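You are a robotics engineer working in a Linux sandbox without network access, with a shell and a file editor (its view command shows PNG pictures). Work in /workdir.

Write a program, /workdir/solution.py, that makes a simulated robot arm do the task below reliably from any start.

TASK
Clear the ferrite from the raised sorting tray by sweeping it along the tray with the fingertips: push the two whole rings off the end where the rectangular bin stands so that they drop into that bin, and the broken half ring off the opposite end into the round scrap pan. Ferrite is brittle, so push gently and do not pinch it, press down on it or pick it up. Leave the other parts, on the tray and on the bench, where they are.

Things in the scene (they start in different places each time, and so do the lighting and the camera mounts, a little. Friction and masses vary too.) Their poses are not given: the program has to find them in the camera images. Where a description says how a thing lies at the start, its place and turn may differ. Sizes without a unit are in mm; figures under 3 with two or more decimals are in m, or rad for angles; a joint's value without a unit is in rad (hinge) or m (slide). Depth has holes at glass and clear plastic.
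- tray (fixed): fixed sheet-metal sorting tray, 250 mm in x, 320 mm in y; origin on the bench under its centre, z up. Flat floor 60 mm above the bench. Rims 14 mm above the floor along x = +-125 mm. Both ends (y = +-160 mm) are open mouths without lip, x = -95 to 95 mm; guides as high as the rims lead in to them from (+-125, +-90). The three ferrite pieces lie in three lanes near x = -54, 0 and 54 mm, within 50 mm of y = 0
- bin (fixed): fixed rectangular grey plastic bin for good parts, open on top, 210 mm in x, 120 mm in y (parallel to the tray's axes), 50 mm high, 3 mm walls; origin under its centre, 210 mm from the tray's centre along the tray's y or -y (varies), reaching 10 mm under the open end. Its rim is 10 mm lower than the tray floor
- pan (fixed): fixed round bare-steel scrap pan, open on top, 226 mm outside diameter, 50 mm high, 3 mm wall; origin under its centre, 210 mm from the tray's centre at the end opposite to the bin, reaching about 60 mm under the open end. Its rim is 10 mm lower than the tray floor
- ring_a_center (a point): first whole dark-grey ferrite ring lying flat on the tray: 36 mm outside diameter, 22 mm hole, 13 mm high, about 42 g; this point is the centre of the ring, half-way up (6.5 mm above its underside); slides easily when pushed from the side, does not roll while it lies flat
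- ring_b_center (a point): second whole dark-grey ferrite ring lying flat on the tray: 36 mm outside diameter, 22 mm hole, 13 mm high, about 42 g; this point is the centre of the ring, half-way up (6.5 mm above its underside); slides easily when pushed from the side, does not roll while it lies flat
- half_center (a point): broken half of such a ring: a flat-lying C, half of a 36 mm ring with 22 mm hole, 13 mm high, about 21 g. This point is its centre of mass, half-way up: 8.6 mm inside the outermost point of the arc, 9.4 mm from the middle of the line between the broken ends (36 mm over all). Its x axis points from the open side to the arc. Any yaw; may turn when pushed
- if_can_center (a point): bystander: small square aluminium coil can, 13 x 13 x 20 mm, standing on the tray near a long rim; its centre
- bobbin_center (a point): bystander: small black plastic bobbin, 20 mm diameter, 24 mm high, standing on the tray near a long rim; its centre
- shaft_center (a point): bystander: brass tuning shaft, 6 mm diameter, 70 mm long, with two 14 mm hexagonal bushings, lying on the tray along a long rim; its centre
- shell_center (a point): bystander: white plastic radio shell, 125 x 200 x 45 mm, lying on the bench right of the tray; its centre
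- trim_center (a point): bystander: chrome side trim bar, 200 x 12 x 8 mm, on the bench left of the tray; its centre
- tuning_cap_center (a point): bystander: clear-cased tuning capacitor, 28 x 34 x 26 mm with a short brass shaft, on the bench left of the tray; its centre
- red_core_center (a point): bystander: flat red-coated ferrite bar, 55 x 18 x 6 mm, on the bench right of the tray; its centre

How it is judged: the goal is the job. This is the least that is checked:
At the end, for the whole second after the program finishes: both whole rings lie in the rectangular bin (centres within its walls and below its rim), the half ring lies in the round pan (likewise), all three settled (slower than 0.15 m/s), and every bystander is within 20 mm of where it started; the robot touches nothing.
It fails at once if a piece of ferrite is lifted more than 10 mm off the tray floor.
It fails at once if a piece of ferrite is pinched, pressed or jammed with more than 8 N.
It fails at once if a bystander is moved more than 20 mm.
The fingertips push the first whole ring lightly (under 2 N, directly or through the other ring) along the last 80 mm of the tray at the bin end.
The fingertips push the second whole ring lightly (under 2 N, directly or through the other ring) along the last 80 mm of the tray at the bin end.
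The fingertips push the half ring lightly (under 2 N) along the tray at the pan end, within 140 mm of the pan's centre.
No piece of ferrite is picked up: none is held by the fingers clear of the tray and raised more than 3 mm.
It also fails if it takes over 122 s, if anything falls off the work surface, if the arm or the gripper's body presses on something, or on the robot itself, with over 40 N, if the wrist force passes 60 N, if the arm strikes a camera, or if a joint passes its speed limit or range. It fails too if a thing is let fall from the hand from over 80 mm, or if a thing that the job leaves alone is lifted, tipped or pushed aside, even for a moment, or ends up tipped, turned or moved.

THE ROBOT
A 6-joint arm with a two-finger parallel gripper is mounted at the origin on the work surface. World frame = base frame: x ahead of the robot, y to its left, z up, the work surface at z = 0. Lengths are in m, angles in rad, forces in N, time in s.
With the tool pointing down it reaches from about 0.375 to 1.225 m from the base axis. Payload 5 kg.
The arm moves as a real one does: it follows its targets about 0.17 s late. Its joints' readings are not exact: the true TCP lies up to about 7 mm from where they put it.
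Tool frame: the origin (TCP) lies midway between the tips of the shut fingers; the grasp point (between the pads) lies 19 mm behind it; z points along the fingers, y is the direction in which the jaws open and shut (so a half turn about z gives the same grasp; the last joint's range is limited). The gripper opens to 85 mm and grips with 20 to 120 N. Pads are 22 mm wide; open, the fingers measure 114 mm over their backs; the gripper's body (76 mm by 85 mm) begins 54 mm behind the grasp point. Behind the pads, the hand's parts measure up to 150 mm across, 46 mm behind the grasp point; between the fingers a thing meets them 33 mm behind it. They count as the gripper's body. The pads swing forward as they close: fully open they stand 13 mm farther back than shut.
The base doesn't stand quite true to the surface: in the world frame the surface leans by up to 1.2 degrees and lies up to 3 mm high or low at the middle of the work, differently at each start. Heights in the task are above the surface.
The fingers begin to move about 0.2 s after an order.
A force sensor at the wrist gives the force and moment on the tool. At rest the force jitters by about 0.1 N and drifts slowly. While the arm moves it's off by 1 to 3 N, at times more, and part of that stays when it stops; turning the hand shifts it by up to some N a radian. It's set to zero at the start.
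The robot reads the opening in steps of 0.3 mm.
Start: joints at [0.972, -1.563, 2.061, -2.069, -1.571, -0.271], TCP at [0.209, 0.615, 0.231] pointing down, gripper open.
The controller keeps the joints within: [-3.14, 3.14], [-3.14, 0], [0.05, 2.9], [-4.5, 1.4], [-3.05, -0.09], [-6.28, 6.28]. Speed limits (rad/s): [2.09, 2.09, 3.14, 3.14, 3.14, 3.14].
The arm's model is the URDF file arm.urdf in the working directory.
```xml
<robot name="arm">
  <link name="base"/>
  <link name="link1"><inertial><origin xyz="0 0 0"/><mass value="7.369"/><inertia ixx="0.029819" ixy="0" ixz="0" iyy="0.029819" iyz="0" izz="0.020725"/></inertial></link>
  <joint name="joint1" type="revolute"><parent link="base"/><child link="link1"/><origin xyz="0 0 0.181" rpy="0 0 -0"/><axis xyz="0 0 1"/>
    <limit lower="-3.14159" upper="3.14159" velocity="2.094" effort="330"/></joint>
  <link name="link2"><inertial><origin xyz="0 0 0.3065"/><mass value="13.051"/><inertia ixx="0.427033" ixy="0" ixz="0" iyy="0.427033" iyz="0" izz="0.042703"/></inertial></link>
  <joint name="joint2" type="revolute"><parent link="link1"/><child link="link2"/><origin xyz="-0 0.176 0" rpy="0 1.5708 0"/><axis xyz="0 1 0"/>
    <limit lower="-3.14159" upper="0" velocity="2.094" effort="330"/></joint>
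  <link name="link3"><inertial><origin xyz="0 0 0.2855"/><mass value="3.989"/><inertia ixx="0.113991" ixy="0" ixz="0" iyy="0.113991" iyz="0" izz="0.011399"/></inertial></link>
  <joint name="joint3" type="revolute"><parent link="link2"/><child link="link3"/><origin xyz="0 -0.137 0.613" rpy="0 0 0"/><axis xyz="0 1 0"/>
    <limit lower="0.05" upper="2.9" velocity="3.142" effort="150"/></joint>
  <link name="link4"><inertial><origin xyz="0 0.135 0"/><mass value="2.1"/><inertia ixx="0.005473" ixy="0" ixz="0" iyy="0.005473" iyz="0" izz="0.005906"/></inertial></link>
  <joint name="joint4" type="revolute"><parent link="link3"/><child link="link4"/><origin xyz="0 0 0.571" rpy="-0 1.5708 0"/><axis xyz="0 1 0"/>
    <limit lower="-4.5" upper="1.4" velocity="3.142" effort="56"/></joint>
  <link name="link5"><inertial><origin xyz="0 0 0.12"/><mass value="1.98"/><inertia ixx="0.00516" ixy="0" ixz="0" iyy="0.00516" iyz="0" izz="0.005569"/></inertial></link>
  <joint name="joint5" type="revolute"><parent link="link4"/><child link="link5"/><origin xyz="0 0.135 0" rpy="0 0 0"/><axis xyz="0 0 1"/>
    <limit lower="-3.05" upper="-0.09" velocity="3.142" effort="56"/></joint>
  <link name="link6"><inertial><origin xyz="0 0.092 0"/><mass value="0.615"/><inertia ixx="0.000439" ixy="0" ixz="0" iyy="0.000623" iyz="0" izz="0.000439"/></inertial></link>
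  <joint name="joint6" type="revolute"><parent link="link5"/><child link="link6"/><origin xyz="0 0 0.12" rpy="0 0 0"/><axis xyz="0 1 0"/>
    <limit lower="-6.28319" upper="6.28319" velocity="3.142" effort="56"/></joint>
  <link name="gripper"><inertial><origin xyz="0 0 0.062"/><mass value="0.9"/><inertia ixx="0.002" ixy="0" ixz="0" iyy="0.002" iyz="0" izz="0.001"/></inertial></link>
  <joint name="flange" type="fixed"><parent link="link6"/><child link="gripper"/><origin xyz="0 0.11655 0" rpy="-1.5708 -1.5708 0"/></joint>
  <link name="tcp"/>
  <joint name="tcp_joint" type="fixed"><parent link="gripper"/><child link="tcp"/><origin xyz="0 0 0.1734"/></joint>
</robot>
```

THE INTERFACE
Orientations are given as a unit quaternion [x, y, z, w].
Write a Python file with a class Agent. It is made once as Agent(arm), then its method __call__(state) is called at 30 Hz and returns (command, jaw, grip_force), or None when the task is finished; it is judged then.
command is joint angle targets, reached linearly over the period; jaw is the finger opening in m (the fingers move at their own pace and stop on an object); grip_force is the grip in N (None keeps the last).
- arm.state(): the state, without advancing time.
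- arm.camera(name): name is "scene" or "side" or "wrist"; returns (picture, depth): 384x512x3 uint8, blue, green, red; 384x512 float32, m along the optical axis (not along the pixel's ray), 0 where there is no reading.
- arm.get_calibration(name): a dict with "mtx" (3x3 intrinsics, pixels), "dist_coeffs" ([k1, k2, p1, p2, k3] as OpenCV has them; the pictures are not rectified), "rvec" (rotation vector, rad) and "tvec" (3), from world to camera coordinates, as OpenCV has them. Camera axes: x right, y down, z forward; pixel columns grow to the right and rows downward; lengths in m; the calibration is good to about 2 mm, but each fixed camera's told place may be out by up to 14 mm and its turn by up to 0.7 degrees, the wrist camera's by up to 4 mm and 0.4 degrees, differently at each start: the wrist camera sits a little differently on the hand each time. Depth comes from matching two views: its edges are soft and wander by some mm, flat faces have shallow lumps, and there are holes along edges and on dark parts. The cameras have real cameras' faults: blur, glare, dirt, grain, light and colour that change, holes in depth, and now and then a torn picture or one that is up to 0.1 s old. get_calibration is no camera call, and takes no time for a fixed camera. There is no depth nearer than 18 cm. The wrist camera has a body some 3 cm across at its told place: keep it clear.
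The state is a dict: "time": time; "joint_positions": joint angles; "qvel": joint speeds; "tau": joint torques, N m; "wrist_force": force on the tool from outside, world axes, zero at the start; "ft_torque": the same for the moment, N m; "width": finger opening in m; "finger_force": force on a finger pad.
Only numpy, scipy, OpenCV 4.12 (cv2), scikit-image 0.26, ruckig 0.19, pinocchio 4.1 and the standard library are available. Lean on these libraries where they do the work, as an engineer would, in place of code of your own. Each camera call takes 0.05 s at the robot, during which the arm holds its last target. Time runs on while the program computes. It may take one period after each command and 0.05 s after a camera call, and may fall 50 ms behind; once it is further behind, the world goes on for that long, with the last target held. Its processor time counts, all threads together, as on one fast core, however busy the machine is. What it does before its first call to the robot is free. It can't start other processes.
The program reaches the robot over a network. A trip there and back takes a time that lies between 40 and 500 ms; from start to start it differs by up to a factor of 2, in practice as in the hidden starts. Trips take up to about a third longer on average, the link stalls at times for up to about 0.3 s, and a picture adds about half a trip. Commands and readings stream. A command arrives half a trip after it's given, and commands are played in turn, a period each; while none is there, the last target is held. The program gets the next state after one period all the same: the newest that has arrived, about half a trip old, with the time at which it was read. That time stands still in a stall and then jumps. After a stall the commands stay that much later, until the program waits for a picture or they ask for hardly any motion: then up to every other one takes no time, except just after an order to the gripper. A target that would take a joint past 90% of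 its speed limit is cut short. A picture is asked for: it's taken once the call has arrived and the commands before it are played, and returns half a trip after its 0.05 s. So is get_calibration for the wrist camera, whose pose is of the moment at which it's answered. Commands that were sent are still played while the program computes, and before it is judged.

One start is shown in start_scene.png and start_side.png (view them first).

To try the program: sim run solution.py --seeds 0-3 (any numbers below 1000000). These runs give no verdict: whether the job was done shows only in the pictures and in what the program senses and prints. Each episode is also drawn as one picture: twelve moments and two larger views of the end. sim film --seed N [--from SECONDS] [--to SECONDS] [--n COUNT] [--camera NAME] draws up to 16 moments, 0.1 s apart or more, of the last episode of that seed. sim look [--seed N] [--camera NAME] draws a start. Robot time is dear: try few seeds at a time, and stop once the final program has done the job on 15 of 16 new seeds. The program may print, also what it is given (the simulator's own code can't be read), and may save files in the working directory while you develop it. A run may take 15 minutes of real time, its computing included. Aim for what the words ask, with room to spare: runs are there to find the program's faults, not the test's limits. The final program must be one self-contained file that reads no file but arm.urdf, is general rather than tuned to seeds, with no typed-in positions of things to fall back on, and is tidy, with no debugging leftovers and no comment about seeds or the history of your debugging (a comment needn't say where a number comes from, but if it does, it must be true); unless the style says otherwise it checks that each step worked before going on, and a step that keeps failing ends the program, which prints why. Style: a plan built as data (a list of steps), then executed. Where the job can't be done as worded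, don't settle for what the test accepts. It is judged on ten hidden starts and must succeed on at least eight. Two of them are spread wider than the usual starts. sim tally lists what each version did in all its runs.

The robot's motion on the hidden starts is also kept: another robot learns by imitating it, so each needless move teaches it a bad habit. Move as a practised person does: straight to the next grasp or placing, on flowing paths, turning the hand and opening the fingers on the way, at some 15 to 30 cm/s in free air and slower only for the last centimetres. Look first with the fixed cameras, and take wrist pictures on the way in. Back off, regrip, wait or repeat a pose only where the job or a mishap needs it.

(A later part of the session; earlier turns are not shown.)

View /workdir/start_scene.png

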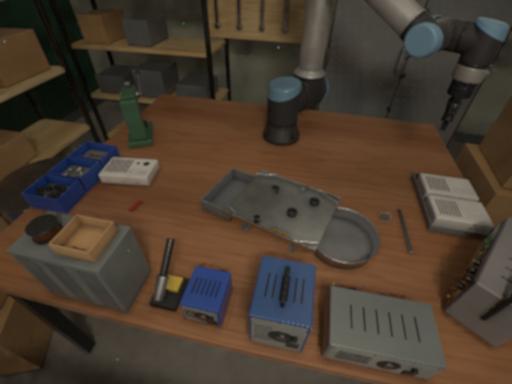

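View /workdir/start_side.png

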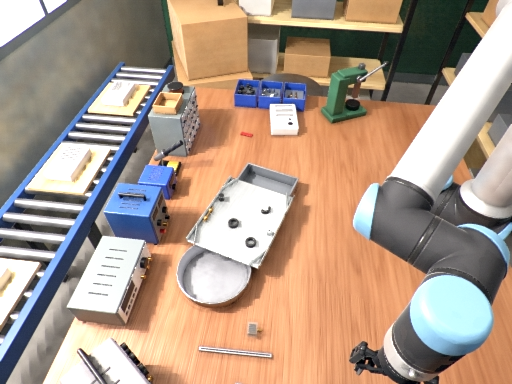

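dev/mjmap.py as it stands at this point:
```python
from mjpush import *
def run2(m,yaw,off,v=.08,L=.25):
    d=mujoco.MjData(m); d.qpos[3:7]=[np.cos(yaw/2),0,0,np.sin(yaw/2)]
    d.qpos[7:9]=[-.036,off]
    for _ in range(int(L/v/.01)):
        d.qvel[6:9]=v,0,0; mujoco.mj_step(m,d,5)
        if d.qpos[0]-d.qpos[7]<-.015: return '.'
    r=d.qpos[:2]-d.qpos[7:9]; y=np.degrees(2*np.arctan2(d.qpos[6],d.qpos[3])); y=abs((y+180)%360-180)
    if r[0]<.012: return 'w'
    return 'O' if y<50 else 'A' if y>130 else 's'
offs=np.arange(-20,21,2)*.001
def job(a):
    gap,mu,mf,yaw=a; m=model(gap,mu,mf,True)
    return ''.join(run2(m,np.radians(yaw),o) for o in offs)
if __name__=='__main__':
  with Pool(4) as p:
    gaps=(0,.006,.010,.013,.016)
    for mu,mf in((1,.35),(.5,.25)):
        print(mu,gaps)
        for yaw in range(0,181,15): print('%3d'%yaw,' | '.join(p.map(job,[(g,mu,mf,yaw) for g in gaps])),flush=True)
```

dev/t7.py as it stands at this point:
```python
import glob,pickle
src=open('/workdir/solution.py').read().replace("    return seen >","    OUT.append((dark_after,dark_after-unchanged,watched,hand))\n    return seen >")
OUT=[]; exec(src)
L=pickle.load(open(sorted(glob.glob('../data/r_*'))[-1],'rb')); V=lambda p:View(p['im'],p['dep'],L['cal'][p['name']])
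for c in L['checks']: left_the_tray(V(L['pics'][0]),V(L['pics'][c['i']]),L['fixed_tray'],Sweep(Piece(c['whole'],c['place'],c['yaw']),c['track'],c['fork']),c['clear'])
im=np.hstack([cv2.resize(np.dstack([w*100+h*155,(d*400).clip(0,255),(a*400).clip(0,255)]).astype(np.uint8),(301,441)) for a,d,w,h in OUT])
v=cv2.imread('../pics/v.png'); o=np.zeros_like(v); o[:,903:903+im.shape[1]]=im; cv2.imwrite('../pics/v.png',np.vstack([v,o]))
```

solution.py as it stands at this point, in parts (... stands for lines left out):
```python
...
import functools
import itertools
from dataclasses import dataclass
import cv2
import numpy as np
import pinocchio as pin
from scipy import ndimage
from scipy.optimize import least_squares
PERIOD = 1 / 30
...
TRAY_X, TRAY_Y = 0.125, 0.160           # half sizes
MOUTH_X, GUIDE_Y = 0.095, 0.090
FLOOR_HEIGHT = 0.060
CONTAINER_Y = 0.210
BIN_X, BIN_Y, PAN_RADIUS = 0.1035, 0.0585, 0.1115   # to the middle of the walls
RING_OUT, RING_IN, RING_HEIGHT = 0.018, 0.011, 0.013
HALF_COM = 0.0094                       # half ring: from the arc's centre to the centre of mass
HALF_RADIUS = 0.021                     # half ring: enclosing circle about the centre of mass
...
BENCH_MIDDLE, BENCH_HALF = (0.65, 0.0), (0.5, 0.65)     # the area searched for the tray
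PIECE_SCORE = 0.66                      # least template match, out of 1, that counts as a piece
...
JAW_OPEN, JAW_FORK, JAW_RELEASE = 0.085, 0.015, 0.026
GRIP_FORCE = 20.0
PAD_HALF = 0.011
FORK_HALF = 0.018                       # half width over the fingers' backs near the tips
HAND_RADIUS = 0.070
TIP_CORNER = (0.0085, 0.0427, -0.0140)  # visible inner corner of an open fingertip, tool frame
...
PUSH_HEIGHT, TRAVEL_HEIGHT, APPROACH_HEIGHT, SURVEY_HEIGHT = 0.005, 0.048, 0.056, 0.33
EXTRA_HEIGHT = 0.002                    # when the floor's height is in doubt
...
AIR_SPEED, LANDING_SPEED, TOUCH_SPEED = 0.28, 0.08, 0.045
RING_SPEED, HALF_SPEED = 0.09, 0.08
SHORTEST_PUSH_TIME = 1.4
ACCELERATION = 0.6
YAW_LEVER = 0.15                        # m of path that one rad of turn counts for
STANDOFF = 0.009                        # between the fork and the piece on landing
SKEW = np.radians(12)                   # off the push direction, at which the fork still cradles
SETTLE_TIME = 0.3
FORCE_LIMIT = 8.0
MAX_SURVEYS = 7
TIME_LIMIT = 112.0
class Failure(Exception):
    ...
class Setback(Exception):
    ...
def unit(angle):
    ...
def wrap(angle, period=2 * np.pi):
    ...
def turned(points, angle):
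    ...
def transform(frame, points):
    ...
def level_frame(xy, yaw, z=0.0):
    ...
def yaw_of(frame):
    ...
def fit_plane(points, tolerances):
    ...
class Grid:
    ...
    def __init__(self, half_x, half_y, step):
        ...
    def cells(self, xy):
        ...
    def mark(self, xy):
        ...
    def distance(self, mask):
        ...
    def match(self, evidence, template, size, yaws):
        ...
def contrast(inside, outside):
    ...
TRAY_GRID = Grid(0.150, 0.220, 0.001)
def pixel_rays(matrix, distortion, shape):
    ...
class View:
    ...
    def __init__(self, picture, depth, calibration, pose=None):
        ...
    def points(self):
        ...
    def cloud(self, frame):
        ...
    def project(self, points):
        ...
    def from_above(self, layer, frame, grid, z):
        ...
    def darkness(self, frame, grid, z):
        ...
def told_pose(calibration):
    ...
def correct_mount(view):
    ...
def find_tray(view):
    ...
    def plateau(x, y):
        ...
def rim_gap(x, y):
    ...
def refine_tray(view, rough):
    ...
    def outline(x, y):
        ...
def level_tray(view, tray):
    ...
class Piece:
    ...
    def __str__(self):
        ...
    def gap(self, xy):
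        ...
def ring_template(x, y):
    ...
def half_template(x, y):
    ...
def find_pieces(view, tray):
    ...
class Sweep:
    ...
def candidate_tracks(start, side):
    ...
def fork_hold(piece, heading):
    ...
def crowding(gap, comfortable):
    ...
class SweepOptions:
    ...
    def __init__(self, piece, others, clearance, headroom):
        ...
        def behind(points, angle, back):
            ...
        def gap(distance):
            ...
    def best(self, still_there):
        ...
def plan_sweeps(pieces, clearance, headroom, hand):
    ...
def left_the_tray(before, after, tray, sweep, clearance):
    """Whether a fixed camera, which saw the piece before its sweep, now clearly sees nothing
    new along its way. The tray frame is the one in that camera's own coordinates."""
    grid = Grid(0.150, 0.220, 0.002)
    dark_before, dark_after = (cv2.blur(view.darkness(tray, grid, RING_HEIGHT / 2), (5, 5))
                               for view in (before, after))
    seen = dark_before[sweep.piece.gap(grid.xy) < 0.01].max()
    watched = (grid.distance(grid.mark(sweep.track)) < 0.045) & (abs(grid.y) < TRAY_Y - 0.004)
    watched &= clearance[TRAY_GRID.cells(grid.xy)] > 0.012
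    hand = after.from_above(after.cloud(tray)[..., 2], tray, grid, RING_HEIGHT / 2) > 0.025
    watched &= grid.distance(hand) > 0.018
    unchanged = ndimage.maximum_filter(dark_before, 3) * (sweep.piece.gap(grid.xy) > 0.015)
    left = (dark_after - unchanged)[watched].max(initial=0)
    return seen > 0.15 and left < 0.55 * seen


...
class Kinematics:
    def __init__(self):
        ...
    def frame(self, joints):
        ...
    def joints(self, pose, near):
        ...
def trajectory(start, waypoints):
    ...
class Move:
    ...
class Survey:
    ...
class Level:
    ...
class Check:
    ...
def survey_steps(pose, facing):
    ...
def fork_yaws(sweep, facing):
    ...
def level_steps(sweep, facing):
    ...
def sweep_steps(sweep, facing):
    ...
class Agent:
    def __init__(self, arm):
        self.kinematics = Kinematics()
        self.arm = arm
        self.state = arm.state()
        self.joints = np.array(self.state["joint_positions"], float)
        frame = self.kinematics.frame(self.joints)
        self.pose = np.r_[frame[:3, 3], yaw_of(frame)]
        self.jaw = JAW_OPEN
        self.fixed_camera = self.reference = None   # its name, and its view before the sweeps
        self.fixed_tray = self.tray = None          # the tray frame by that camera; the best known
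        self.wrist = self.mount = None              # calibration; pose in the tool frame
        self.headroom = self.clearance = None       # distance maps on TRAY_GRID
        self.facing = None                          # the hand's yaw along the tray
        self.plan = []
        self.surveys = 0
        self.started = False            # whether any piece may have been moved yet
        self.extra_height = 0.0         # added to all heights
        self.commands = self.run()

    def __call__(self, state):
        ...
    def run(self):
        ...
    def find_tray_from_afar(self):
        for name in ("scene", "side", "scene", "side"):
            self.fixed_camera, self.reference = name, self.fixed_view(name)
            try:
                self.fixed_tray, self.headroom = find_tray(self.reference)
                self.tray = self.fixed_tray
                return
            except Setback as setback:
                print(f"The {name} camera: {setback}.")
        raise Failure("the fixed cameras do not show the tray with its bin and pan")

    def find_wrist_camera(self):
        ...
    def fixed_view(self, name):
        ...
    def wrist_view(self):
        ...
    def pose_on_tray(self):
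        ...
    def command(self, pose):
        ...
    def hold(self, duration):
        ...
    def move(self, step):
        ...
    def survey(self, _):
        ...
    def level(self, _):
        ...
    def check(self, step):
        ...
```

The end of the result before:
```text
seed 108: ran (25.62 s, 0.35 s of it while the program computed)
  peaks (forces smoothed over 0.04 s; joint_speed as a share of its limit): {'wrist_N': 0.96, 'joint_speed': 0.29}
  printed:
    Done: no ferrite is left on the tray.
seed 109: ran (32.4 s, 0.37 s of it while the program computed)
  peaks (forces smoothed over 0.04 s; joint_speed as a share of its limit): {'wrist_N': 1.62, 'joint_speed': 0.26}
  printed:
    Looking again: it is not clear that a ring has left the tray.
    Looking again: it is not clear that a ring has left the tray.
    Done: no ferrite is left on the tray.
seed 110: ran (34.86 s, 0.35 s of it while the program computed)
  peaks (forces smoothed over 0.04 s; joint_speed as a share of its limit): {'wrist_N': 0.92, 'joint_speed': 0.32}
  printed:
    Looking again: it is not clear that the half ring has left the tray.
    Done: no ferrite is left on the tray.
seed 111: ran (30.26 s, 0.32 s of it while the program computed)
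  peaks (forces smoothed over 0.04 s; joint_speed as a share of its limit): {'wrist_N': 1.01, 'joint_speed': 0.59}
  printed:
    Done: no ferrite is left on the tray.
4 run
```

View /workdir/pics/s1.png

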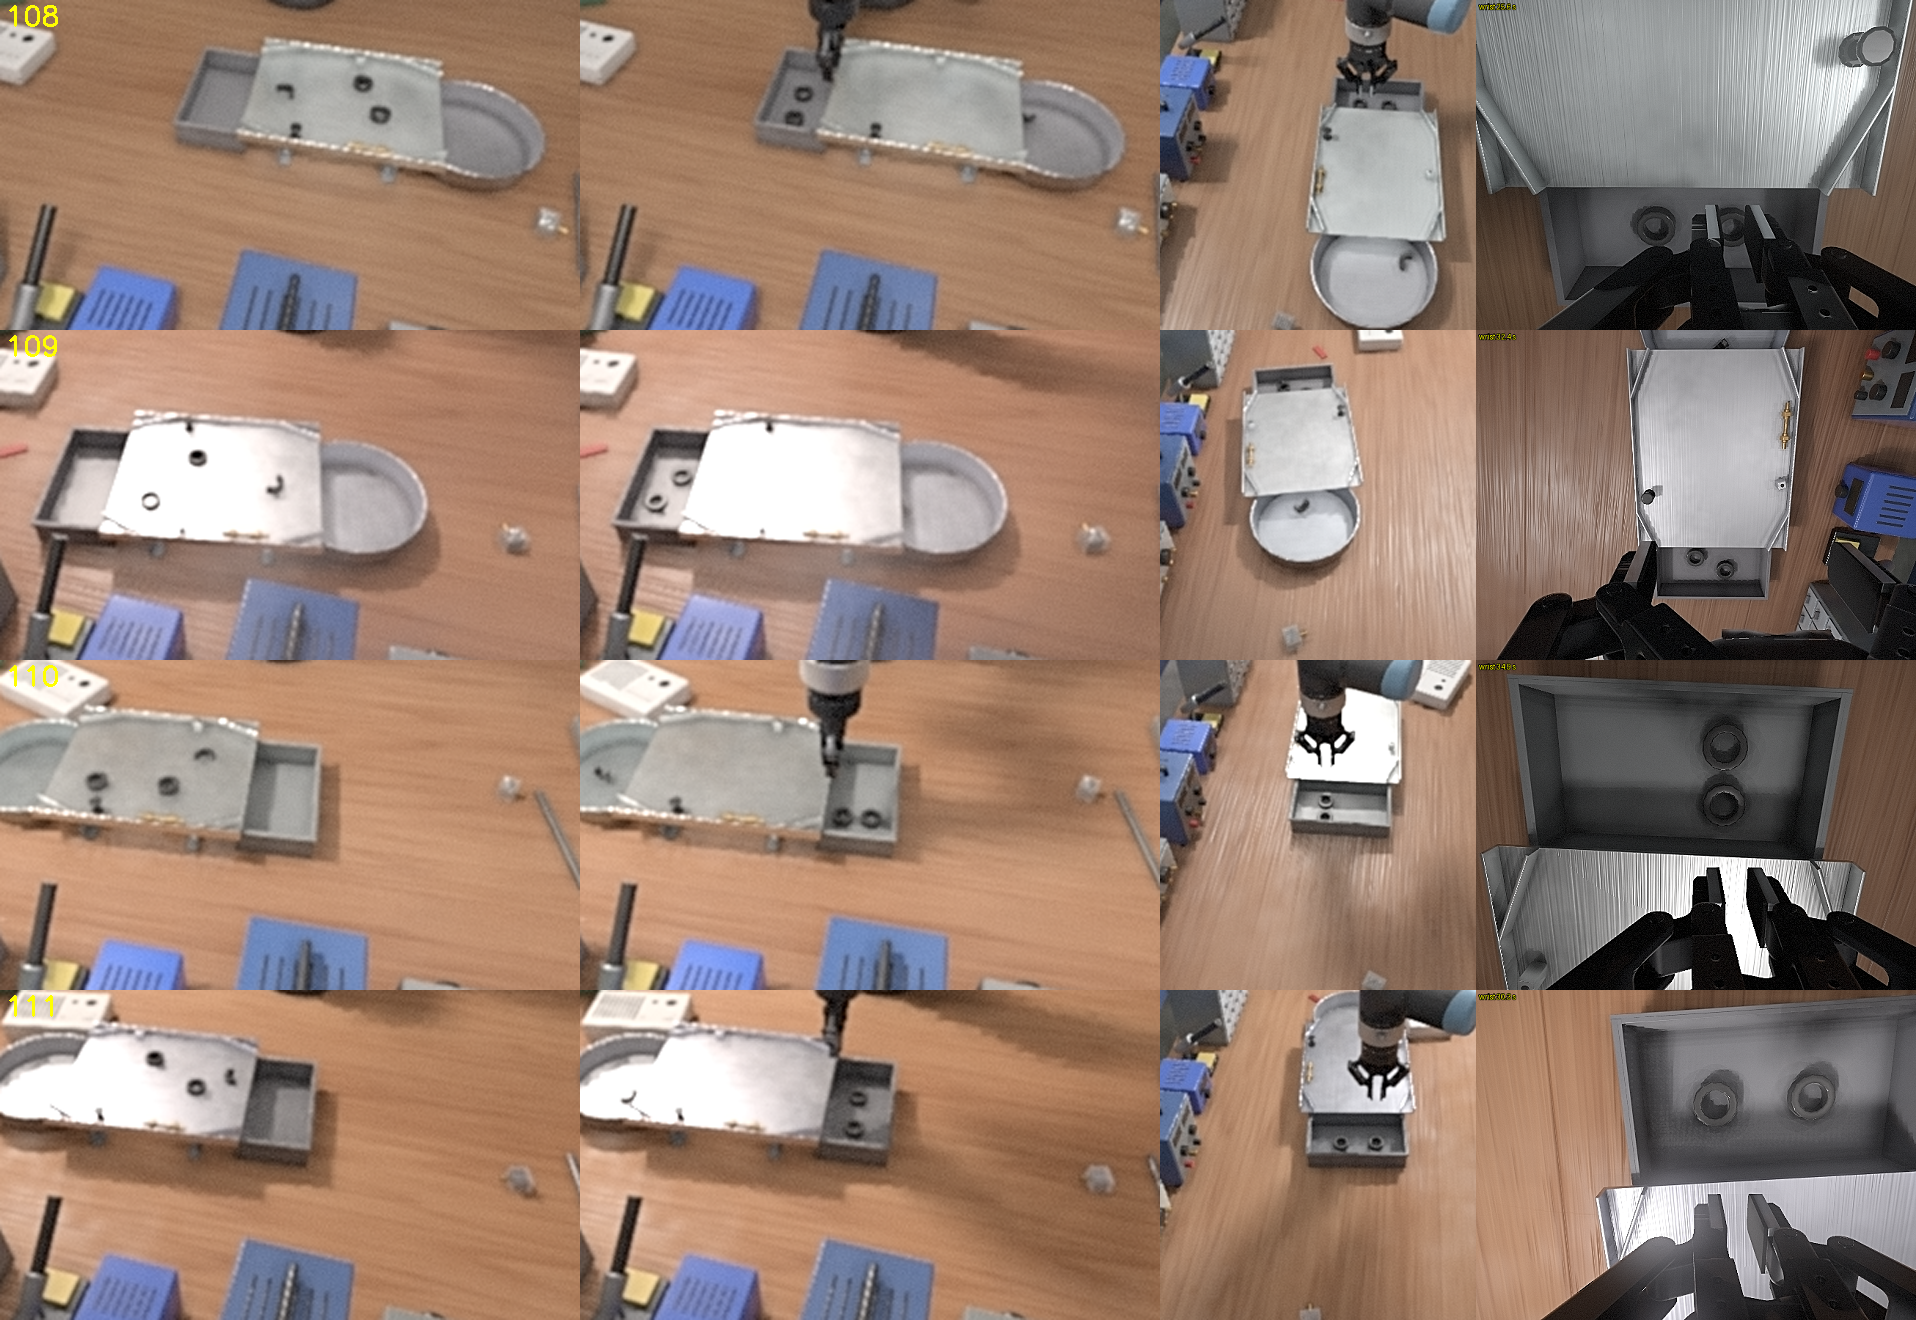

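```bash
cd /workdir; sim film --seed 110 --from 14.5 --to 28 --n 16 --camera wrist; sim run dev/logged.py --seeds 109-110 | grep -v drawn; cd dev; python3 rep.py 2; cat > t7.py <<'E'
import glob,pickle,sys
src=open('/workdir/solution.py').read().replace("    return seen >","    OUT.append((dark_after,dark_after-unchanged,watched,hand))\n    return seen >")
OUT=[]; exec(src); v=cv2.imread('../pics/v.png'); rows=[v]
for f in sorted(glob.glob('../data/r_*'))[-2:]:
  OUT.clear(); L=pickle.load(open(f,'rb')); V=lambda p:View(p['im'],p['dep'],L['cal'][p['name']])
  for c in L['checks'][:3]: left_the_tray(V(L['pics'][0]),V(L['pics'][c['i']]),L['fixed_tray'],Sweep(Piece(c['whole'],c['place'],c['yaw']),c['track'],c['fork']),c['clear'])
  im=np.hstack([cv2.resize(np.dstack([w*100+h*155,(d*400).clip(0,255),(a*400).clip(0,255)]).astype(np.uint8),(301,441)) for a,d,w,h in OUT])
  o=np.zeros_like(v[:441]); o[:,903:903+im.shape[1]]=im; rows.append(o)
cv2.imwrite('../pics/v.png',np.vstack(rows))
E
python3 t7.py; ls -t ../pics | head -5
```

View /workdir/pics/v.png

```text
picture: /workdir/pics/part_39_110.png
seed 109: ran (32.51 s, 0.41 s of it while the program computed)
  peaks (forces smoothed over 0.04 s; joint_speed as a share of its limit): {'wrist_N': 1.72, 'joint_speed': 0.26}
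  printed:
      sweep the half ring [-14. -92.] head [-63. -63.] exit [ 0.02 -0.16] rel -59
      sweep a ring [37. 37.] head [90. 90.] exit [0.037 0.16 ] 
      sweep a ring [-57.  99.] head [74. 74.] exit [-0.04  0.16] 
      level -0.59
    Looking again: it is not clear that a ring has left the tray.
      sweep a ring [-61.  98.] head [80. 66.] exit [-0.04  0.16] 
      level -0.45
    Looking again: it is not clear that a ring has left the tray.
    Done: no ferrite is left on the tray.
    /workdir/data/r_1799218661.486.pkl
seed 110: ran (26.36 s, 0.35 s of it while the program computed)
  peaks (forces smoothed over 0.04 s; joint_speed as a share of its limit): {'wrist_N': 0.91, 'joint_speed': 0.38}
  printed:
      sweep a ring [40. 35.] head [90. 90.] exit [0.04 0.16] 
      sweep the half ring [-41.  77.] head [-60. -82.] exit [ 0.   -0.16] rel -108
      sweep a ring [ 47. -80.] head [92. 92.] exit [0.04 0.16] 
      level -3.6
    Done: no ferrite is left on the tray.
    /workdir/data/r_1799218647.372.pkl
2 run
1799218647.372.pkl finger max 0.16 wrist [1.8 2.7 1.7] mount [ 1.4 -0.1  1.8]
   rough err [ 8.  2. 24.]
   ['plat 0.79', 'plat 0.87', 'outl 1.36', 'ring 0.92', 'ring 0.91', 'half 0.89', 'half 0.93']
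   checks [(0.42, 0.02), (0.39, 0.05), (0.41, 0.08)]
1799218661.486.pkl finger max 0.17 wrist [2.1 2.2 2.5] mount [-1.8 -3.6  0.4]
   rough err [-6. 14.  5.]
   rough err [ 2. -0.  1.]
   rough err [0. 0. 0.]
   ['plat 0.82', 'plat 0.90', 'outl 1.29', 'ring 0.92', 'ring 0.92', 'half 0.92', 'half 0.92', 'outl 1.39', 'ring 0.88', 'ring 0.20', 'half 0.46', 'half 0.46', 'outl 1.40', 'ring 0.18', 'half 0.42', 'half 0.43']
   checks [(0.21, 0.0), (0.05, 0.0), (0.0, 0.0)]
v.png
film_33_110.png
film_33_109.png
part_39_110.png
s1.png
```

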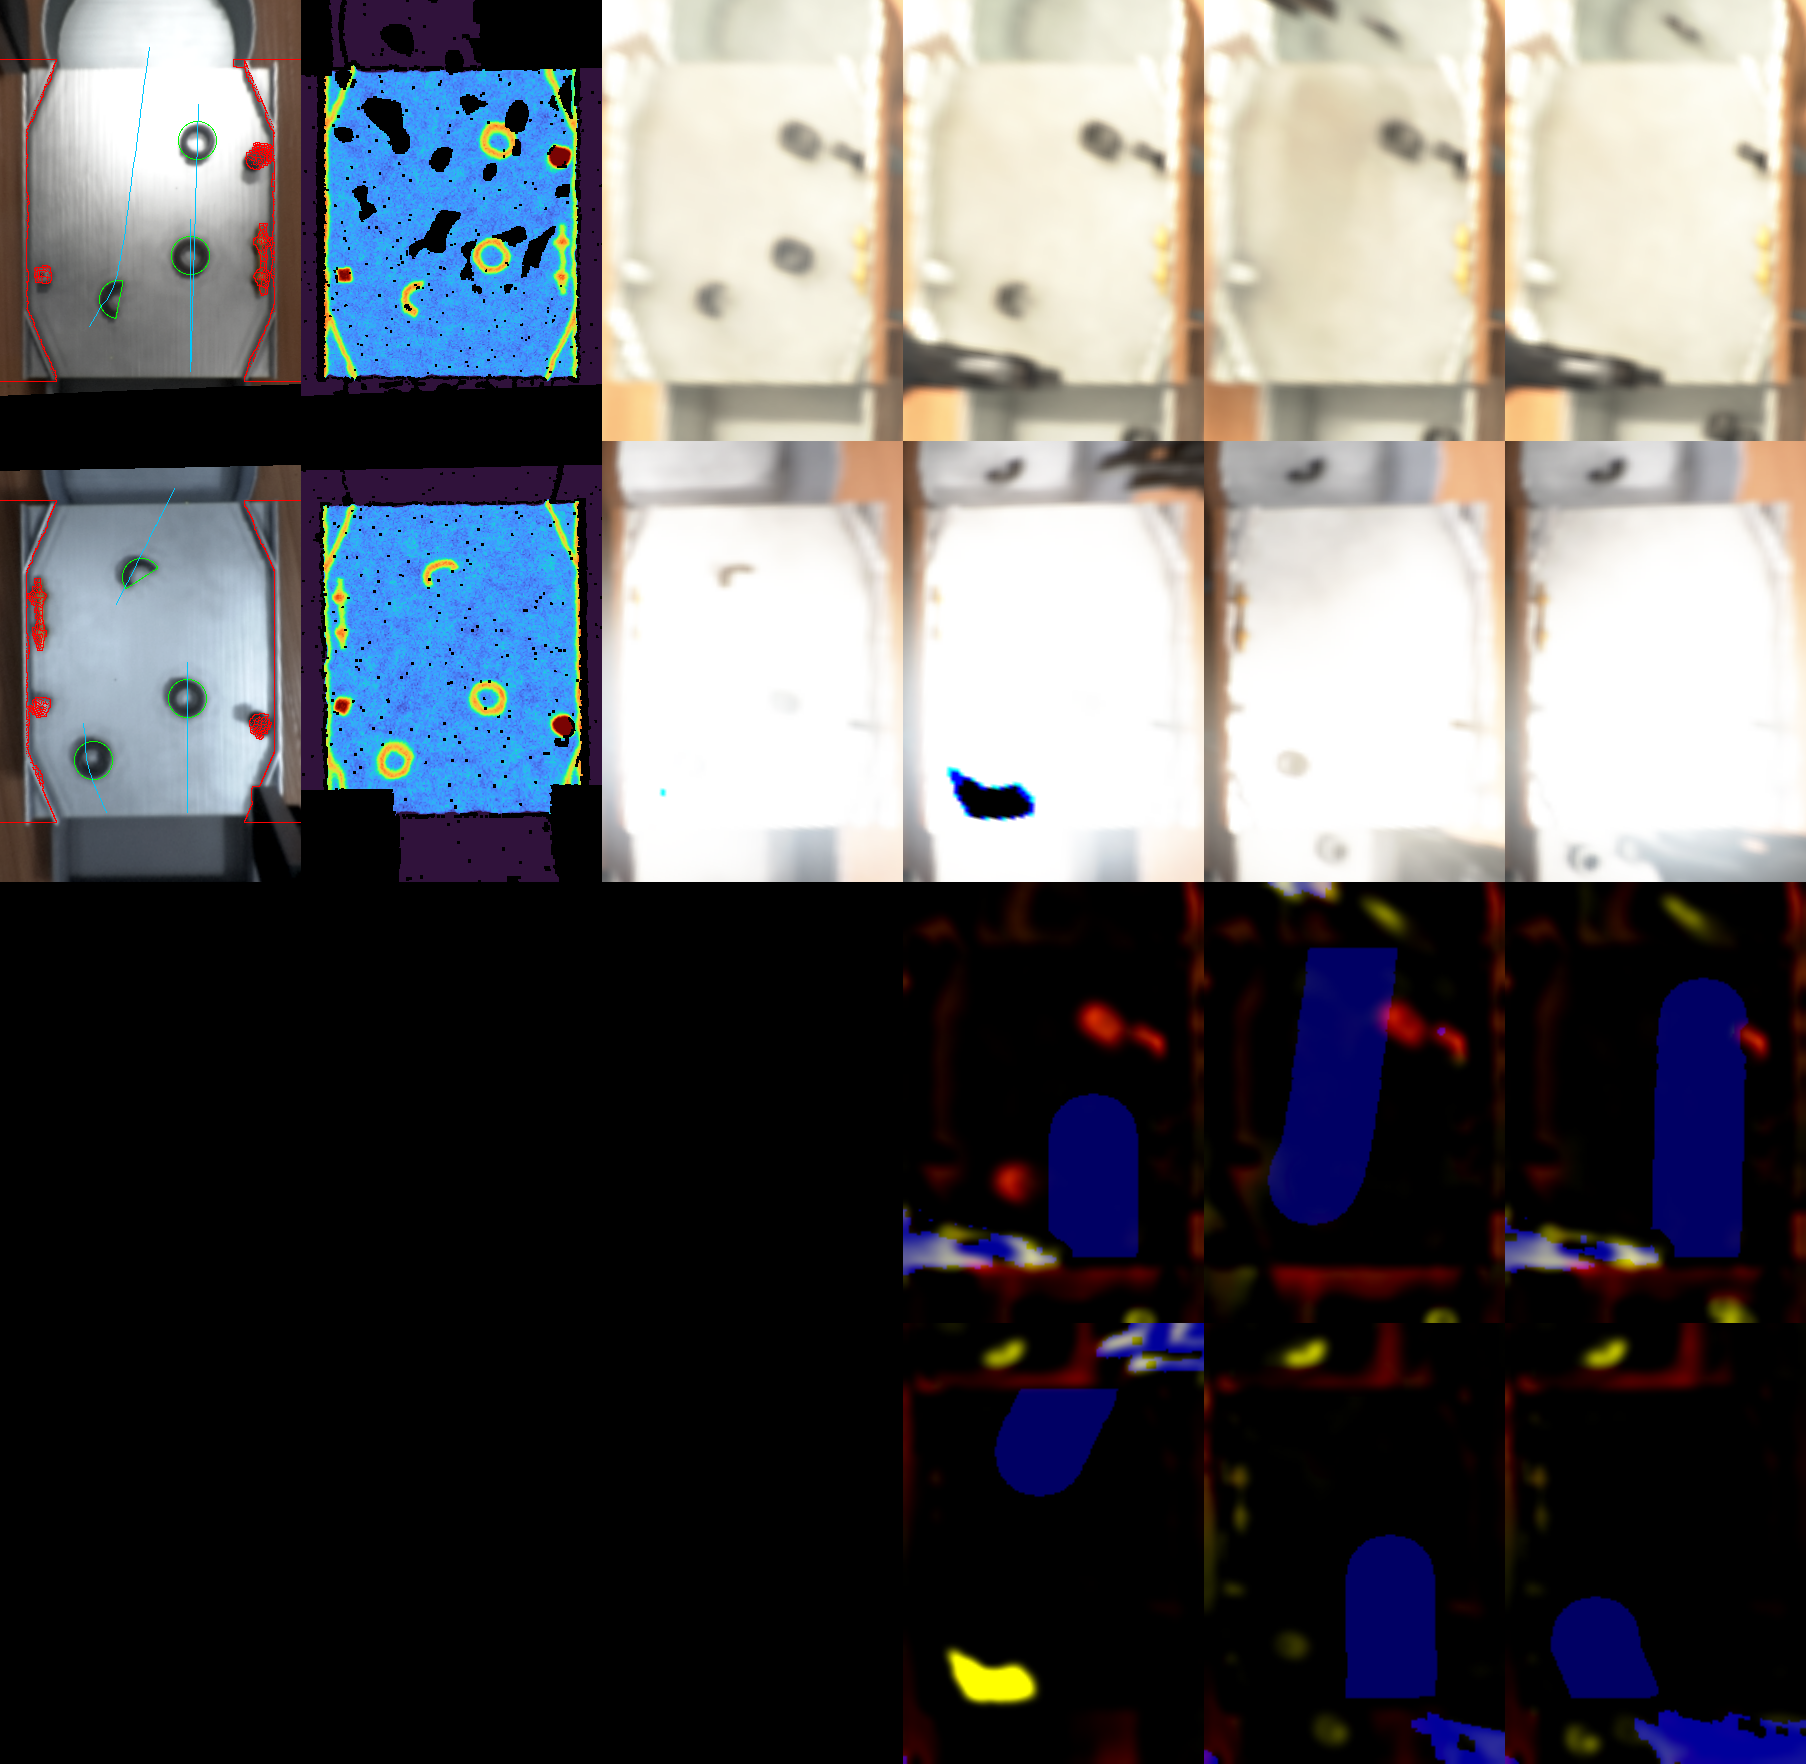

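View /workdir/pics/part_39_110.png

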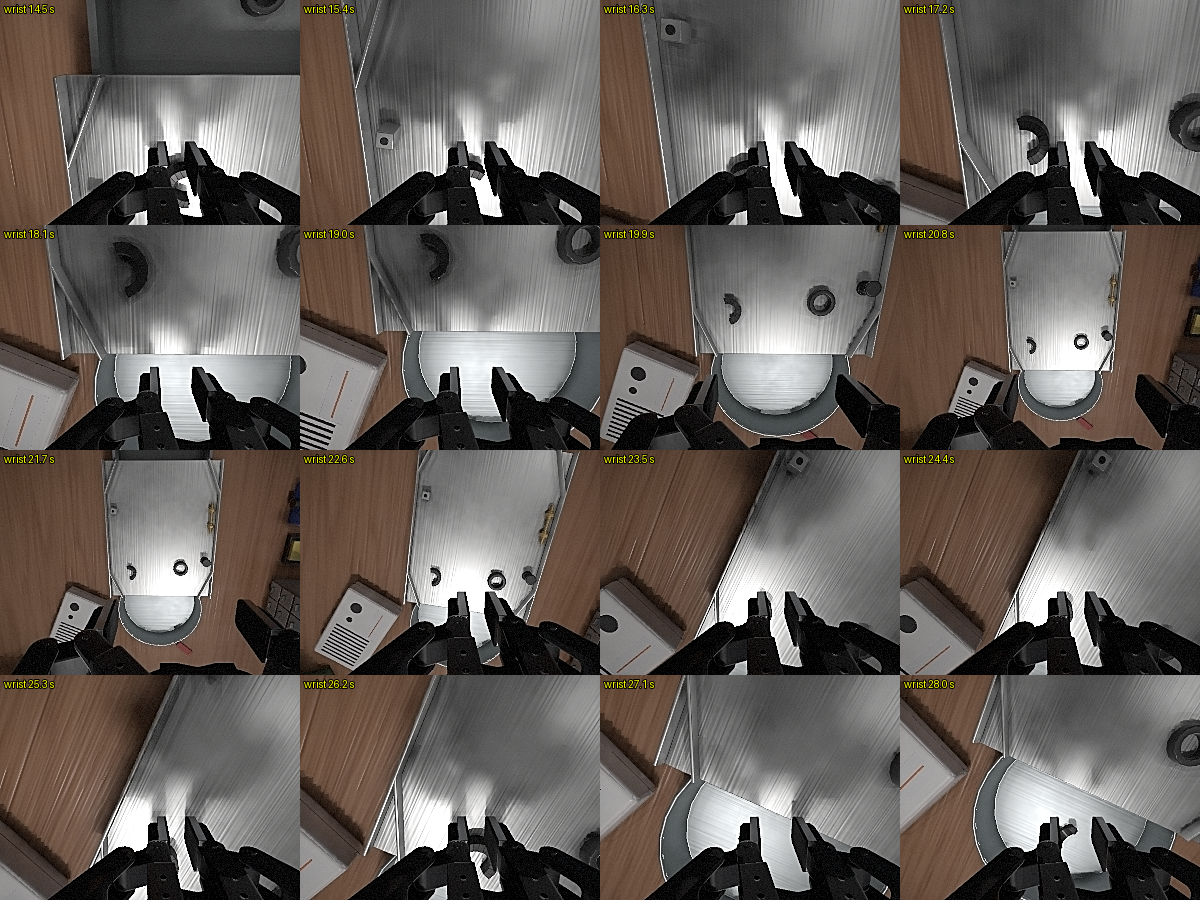

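```bash
cd /workdir/dev; cat > t8.py <<'E'
import glob,pickle,sys
exec(open('/workdir/solution.py').read()); K=Kinematics(); rows=[]
grid=Grid(.15,.22,.002)
def relief(view,tray):
    h=view.from_above(view.cloud(tray)[...,2],tray,grid,.008)
    ok=abs(h-.004)<.02
    def avg(s): return cv2.GaussianBlur(np.where(ok,h,0).astype(np.float32),(0,0),s)/(cv2.GaussianBlur(ok.astype(np.float32),(0,0),s)+1e-6)
    return h,avg(2)-avg(14)
for f in sorted(glob.glob('../data/r_*')):
  L=pickle.load(open(f,'rb')); V=lambda p:View(p['im'],p['dep'],L['cal'][p['name']],K.frame(p['q'])@L['mount'] if p['name']=='wrist' else None)
  T=L['fixed_tray']; h0,b=relief(V(L['pics'][0]),T); out=[]; row=[b]
  for c in L['checks']:
    h,a=relief(V(L['pics'][c['i']]),T); pc=Piece(c['whole'],c['place'],c['yaw']); row.append(a)
    seen=b[pc.gap(grid.xy)<.01].max()
    w=(grid.distance(grid.mark(c['track']))<.045)&(abs(grid.y)<TRAY_Y-.004)&(c['clear'][TRAY_GRID.cells(grid.xy)]>.012)&(grid.distance(h>.025)>.018)
    un=ndimage.maximum_filter(b,3).clip(0)*(pc.gap(grid.xy)>.015)
    out.append((int(c['whole']),round(float(seen)*1e3,1),round(float((a-un)[w].max())*1e3,1),round(float(np.isnan(h)[w].mean()),2)))
  s=L['surveys'][0]; lat=[]
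  if not L['probe']:
    P=find_pieces(V(L['pics'][s['i']]),s['tray'])[0]; v=V(L['pics'][s['i']+1]); Q=find_pieces(v,level_tray(v,s['tray']))[0]
    lat=[((q.place-p.place)*1e3).round().tolist() for p in P for q in Q if np.linalg.norm(p.place-q.place)<.012]
  print(f[-12:],out,'hover-survey',lat)
  rows.append(np.hstack([cv2.applyColorMap(((x+.002)/.01*255).clip(0,255).astype(np.uint8),cv2.COLORMAP_TURBO) for x in row[:4]]))
rows=rows[-12:]; cv2.imwrite('../pics/v.png',np.vstack([np.hstack(rows[i:i+3]) for i in range(0,12,3)]))
E
python3 t8.py
cat > mjmap2.py <<'E'
from mjmap import *
import mjmap
offs=np.arange(-14,17,1)*.001
def job2(a):
    gap,mu,mf,yaw=a; m=model(gap,mu,mf,True)
    return ''.join(run2(m,np.radians(yaw),o) for o in offs)
with Pool(4) as p:
  for gap in (.015,.0165):
    print(gap,'\n   ',' | '.join(['-'*14+'0'+'+'*16]*4))
    for yaw in (20,30,40,50,60,70,80,90,100,115,135,160): print('%3d'%yaw,' | '.join(p.map(job2,[(gap,mu,mf,yaw) for mu,mf in((.3,.25),(.6,.3),(1,.25),(1.5,.5))])),flush=True)
E
python3 mjmap2.py
```

View /workdir/pics/v.png

```text
7130.973.pkl [(1, 7.6, 2.0, 0.06), (0, 8.4, 2.5, 0.01), (1, 7.6, 2.5, 0.02)] hover-survey []
7151.936.pkl [(1, 7.6, 2.2, 0.01), (0, 8.4, 1.8, 0.04), (1, 7.8, 2.2, 0.01)] hover-survey []
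7499.719.pkl [(1, 7.2, 2.0, 0.03), (0, 8.4, 2.1, 0.03), (1, 5.8, 3.4, 0.01)] hover-survey [[0.0, 1.0], [-1.0, -2.0]]
7501.792.pkl [(1, 8.9, 2.4, 0.02), (1, 9.2, 2.6, 0.01), (0, 6.1, 2.5, 0.02)] hover-survey [[0.0, -2.0], [-2.0, 0.0], [1.0, -1.0]]
7504.150.pkl [(1, 6.3, 1.8, 0.04), (0, 9.6, 2.7, 0.03), (1, 7.0, 2.9, 0.03)] hover-survey [[1.0, -2.0]]
7504.434.pkl [(1, 8.6, 1.6, 0.03), (0, 8.3, 0.9, 0.01), (1, 6.9, 2.4, 0.02)] hover-survey []
7633.262.pkl [(1, 6.9, 1.6, 0.02), (0, 7.7, 1.7, 0.01), (1, 7.3, 2.1, 0.02)] hover-survey [[0.0, 0.0]]
7637.787.pkl [(1, 8.5, 1.8, 0.01), (0, 8.1, 2.2, 0.05), (1, 7.6, 2.4, 0.02)] hover-survey [[-2.0, -1.0]]
7639.227.pkl [(1, 5.5, 2.3, 0.02), (1, 7.4, 2.9, 0.04), (0, 7.6, 2.2, 0.02)] hover-survey [[-1.0, 0.0], [-1.0, 0.0]]
7741.381.pkl [(1, 7.6, 1.9, 0.05), (0, 8.4, 6.3, 0.01), (0, 3.3, 2.2, 0.01), (1, 7.6, 2.9, 0.04)] hover-survey [[2.0, 2.0], [3.0, 2.0]]
8445.466.pkl [(1, 5.7, 2.7, 0.03), (1, 7.1, 2.3, 0.01), (0, 7.1, 1.8, 0.03)] hover-survey [[-1.0, 0.0]]
8647.372.pkl [(1, 6.3, 2.4, 0.01), (0, 8.3, 2.3, 0.02), (1, 7.4, 7.7, 0.02)] hover-survey [[1.0, -2.0], [0.0, -2.0]]
8661.486.pkl [(0, 8.4, 2.3, 0.03), (1, 8.4, 2.5, 0.01), (1, 8.3, 3.4, 0.02)] hover-survey [[1.0, 1.0]]
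0.015 
    --------------0++++++++++++++++ | --------------0++++++++++++++++ | --------------0++++++++++++++++ | --------------0++++++++++++++++
 20 ...........OOOOOO....wwwwwwww.. | ..........OOOOOO.....wwwwwwww.. | ........wOOOOOww.....wwwwwwww.. | wwwwwwwwwOOOOOwwwwwwwwwwwwwwwww
 30 ...........OOOOOO.wwwwwwwwwwww. | ..........wOOOO...wwwwwwwwwww.. | ........wOOOwww...wwwwwwwwww... | wwwwwwwwOOOwwwwwwwwwwwwwwwwwww.
 40 ..........OOOOOwwwwwwwwwwwwwww. | ........OOOO...wwwwwwwwwwwwwww. | .....ww.OOwwwwwwwwwwwwwwwwwww.. | .wwwwwOwwwwwwwwwwwwwwwwwwwwwww.
 50 .........OOwwwwwwwwwwwwwwwwww.. | ......OOOO.wwwwwwwwwwwwwwww.... | .....OOwwwwwwwwwwwwwwwwwwww.... | wwwwwwwwwwwwwwwwwwwwwwwwww.....
 60 .......Owwwwwwwwwwwwwwwwwww.... | ...OOOw.wwwwwwwwwwwwwwww....... | .OOOwwwwwwwwwwwwwwwwwww........ | .wwwwwwwwwwwwwwwwwwwwww........
 70 ...AwwwwwwwwwwwwwwwAAAAAAA..... | .....wwwwwwwwwwwwwwAAAAAAAA.... | ......wwwwwwwwwwwww.AAAAAAAA... | ......wwwwwwwwwwwwwAAAAAAAAA...
 80 ..AwwwwwwwwwwwwwAAAAAAAA....... | .....wwwwwwwwwwwAAAAAAAAAAA.... | ......wwwwwwwwwwAAAAAAAAAAAA... | ......wwwwwwwwwwAAAAAAAAAAAA...
 90 ..AAwwwwwwwwwAAAAAAAAAAAA...... | ....AwwwwwwwwAAAAAAAAAAAAA..... | ......wwwwwwwAAAAAAAAAAAAAAA... | .....wwwwwwww.AAAAAAAAAAAAA....
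100 ..AAwwwwwwAAAAAAAAAAAAAAA...... | .....wwwwwAAAAAAAAAAAAAAAAA.... | .....AwwwwAAAAAAAAAAAAAAAAAA... | ......wwwwA.AAAAAAAAAAAAAAA....
115 ...AAAAAAAAAAAAAAAAAAAAAAA..... | ....AAAAAAAAAAAAAAAAAAAAAAA.... | .....A.AAAAAAAAAAAAAAAAAAAAA... | .....A.AAAAAAAAAAAAAAAAAAAA....
135 ...AAAAAAAAAAAAAAAAAAAAAAAA.... | ....AAAAAAAAAAAAAAAAAAAAAAAA... | .....AAAAAAAAAAAAAAAAAAAAAAA... | ......AAAAAAAAAAAAAAAAAAAAAAA..
160 .wAAAAAAAAAAAAAAAAAAAAAAAAAAA.. | ..AAAAAAAAAAAAAAAAAAAAAAAAAAA.. | ..AAAAAAAAAAAAAAAAAAAAAAAAAAA.. | ...AAAAAAAAAAAAAAAAAAAAAAAAAw..
0.0165 
    --------------0++++++++++++++++ | --------------0++++++++++++++++ | --------------0++++++++++++++++ | --------------0++++++++++++++++
 20 ...........OOOOOOO..wwwwwwwwww. | ..........OOOOOOO...wwwwwwwwww. | .ww.wwwwwOOOOOOOwwwwwwwwwwwwww. | wwwwwwwwOOOOOOwwwwwwwwwwwwwwwww
 30 ...........OOOOOOwwwwwwwwwwwwww | ..........OOOOOO.wwwwwwwwwwwww. | ..w.wwwwOOOOOwwwwwwwwwwwwwwww.. | wwwwwwwOOOwwwwwwwwwwwwwwwwwwwww
 40 ..........OOOOwwwwwwwwwwwwwwwww | .......OOOOOO.wwwwwwwwwwwwwwwww | ...wwwwOOOwwwwwwwwwwwwwwwwwwww. | wwwwwwwOwwwwwwwwwwwwwwwwwwwww..
 50 ........OOOwwwwwwwwwwwwwwwwww.. | .....OOOOOOwwwwwwwwwwwwwwwww... | ...wOOOOwwwwwwwwwwwwwwwwwww.... | wwwwwwwwwwwwwwwwwwwwwwwwwww....
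 60 .......wwwwwwwwwwwwwwwwwwww.... | ..OOOOOwwwwwwwwwwwwwwwwww...... | wOOOwwwwwwwwwwwwwwwwwwww....... | wwwwwwwwwwwwwwwwwwwwwwww.......
 70 ...wwwwwwwwwwwwwwwwwAAAAAA..... | ....wwwwwwwwwwwwwwwwAAAAAAAA... | .....wwwwwwwwwwwwwwwAAAAAAAAA.. | ......wwwwwwwwwwwwwwAAAAAAAAA..
 80 .AAwwwwwwwwwwwwwwAAAAAAAA...... | ....wwwwwwwwwwwwwAAAAAAAAAAA... | .....wwwwwwwwwwwwAAAAAAAAAAAA.. | .....wwwwwwwwwwwwAAAAAAAAAAA...
 90 ..AwwwwwwwwwwAAAAAAAAAAAAA..... | ....wwwwwwwwwAAAAAAAAAAAAAA.... | .....wwwwwwwwAAAAAAAAAAAAAAA... | .....wwwwwwwwwAAAAAAAAAAAAAA...
100 .AAAwwwwwwAAAAAAAAAAAAAAAA..... | ....AwwwwwAAAAAAAAAAAAAAAAAA... | .....wwwwwAAAAAAAAAAAAAAAAAAA.. | ....AwwwwwwAAAAAAAAAAAAAAAAAA..
115 ..AAAwwAAAAAAAAAAAAAAAAAAAA.... | ....AAwAAAAAAAAAAAAAAAAAAAAA... | .....AAAAAAAAAAAAAAAAAAAAAAAA.. | ....AAAAAAAAAAAAAAAAAAAAAAAA...
135 ..AAAAAAAAAAAAAAAAAAAAAAAAAA... | ...AAAAAAAAAAAAAAAAAAAAAAAAAA.. | ....AAAAAAAAAAAAAAAAAAAAAAAAA.. | ....AAAAAAAAAAAAAAAAAAAAAAAA...
160 wAAAAAAAAAAAAAAAAAAAAAAAAAAAA.. | .AAAAAAAAAAAAAAAAAAAAAAAAAAAA.. | .AAAAAAAAAAAAAAAAAAAAAAAAAAAAA. | .wAAAAAAAAAAAAAAAAAAAAAAAAAAA..
```

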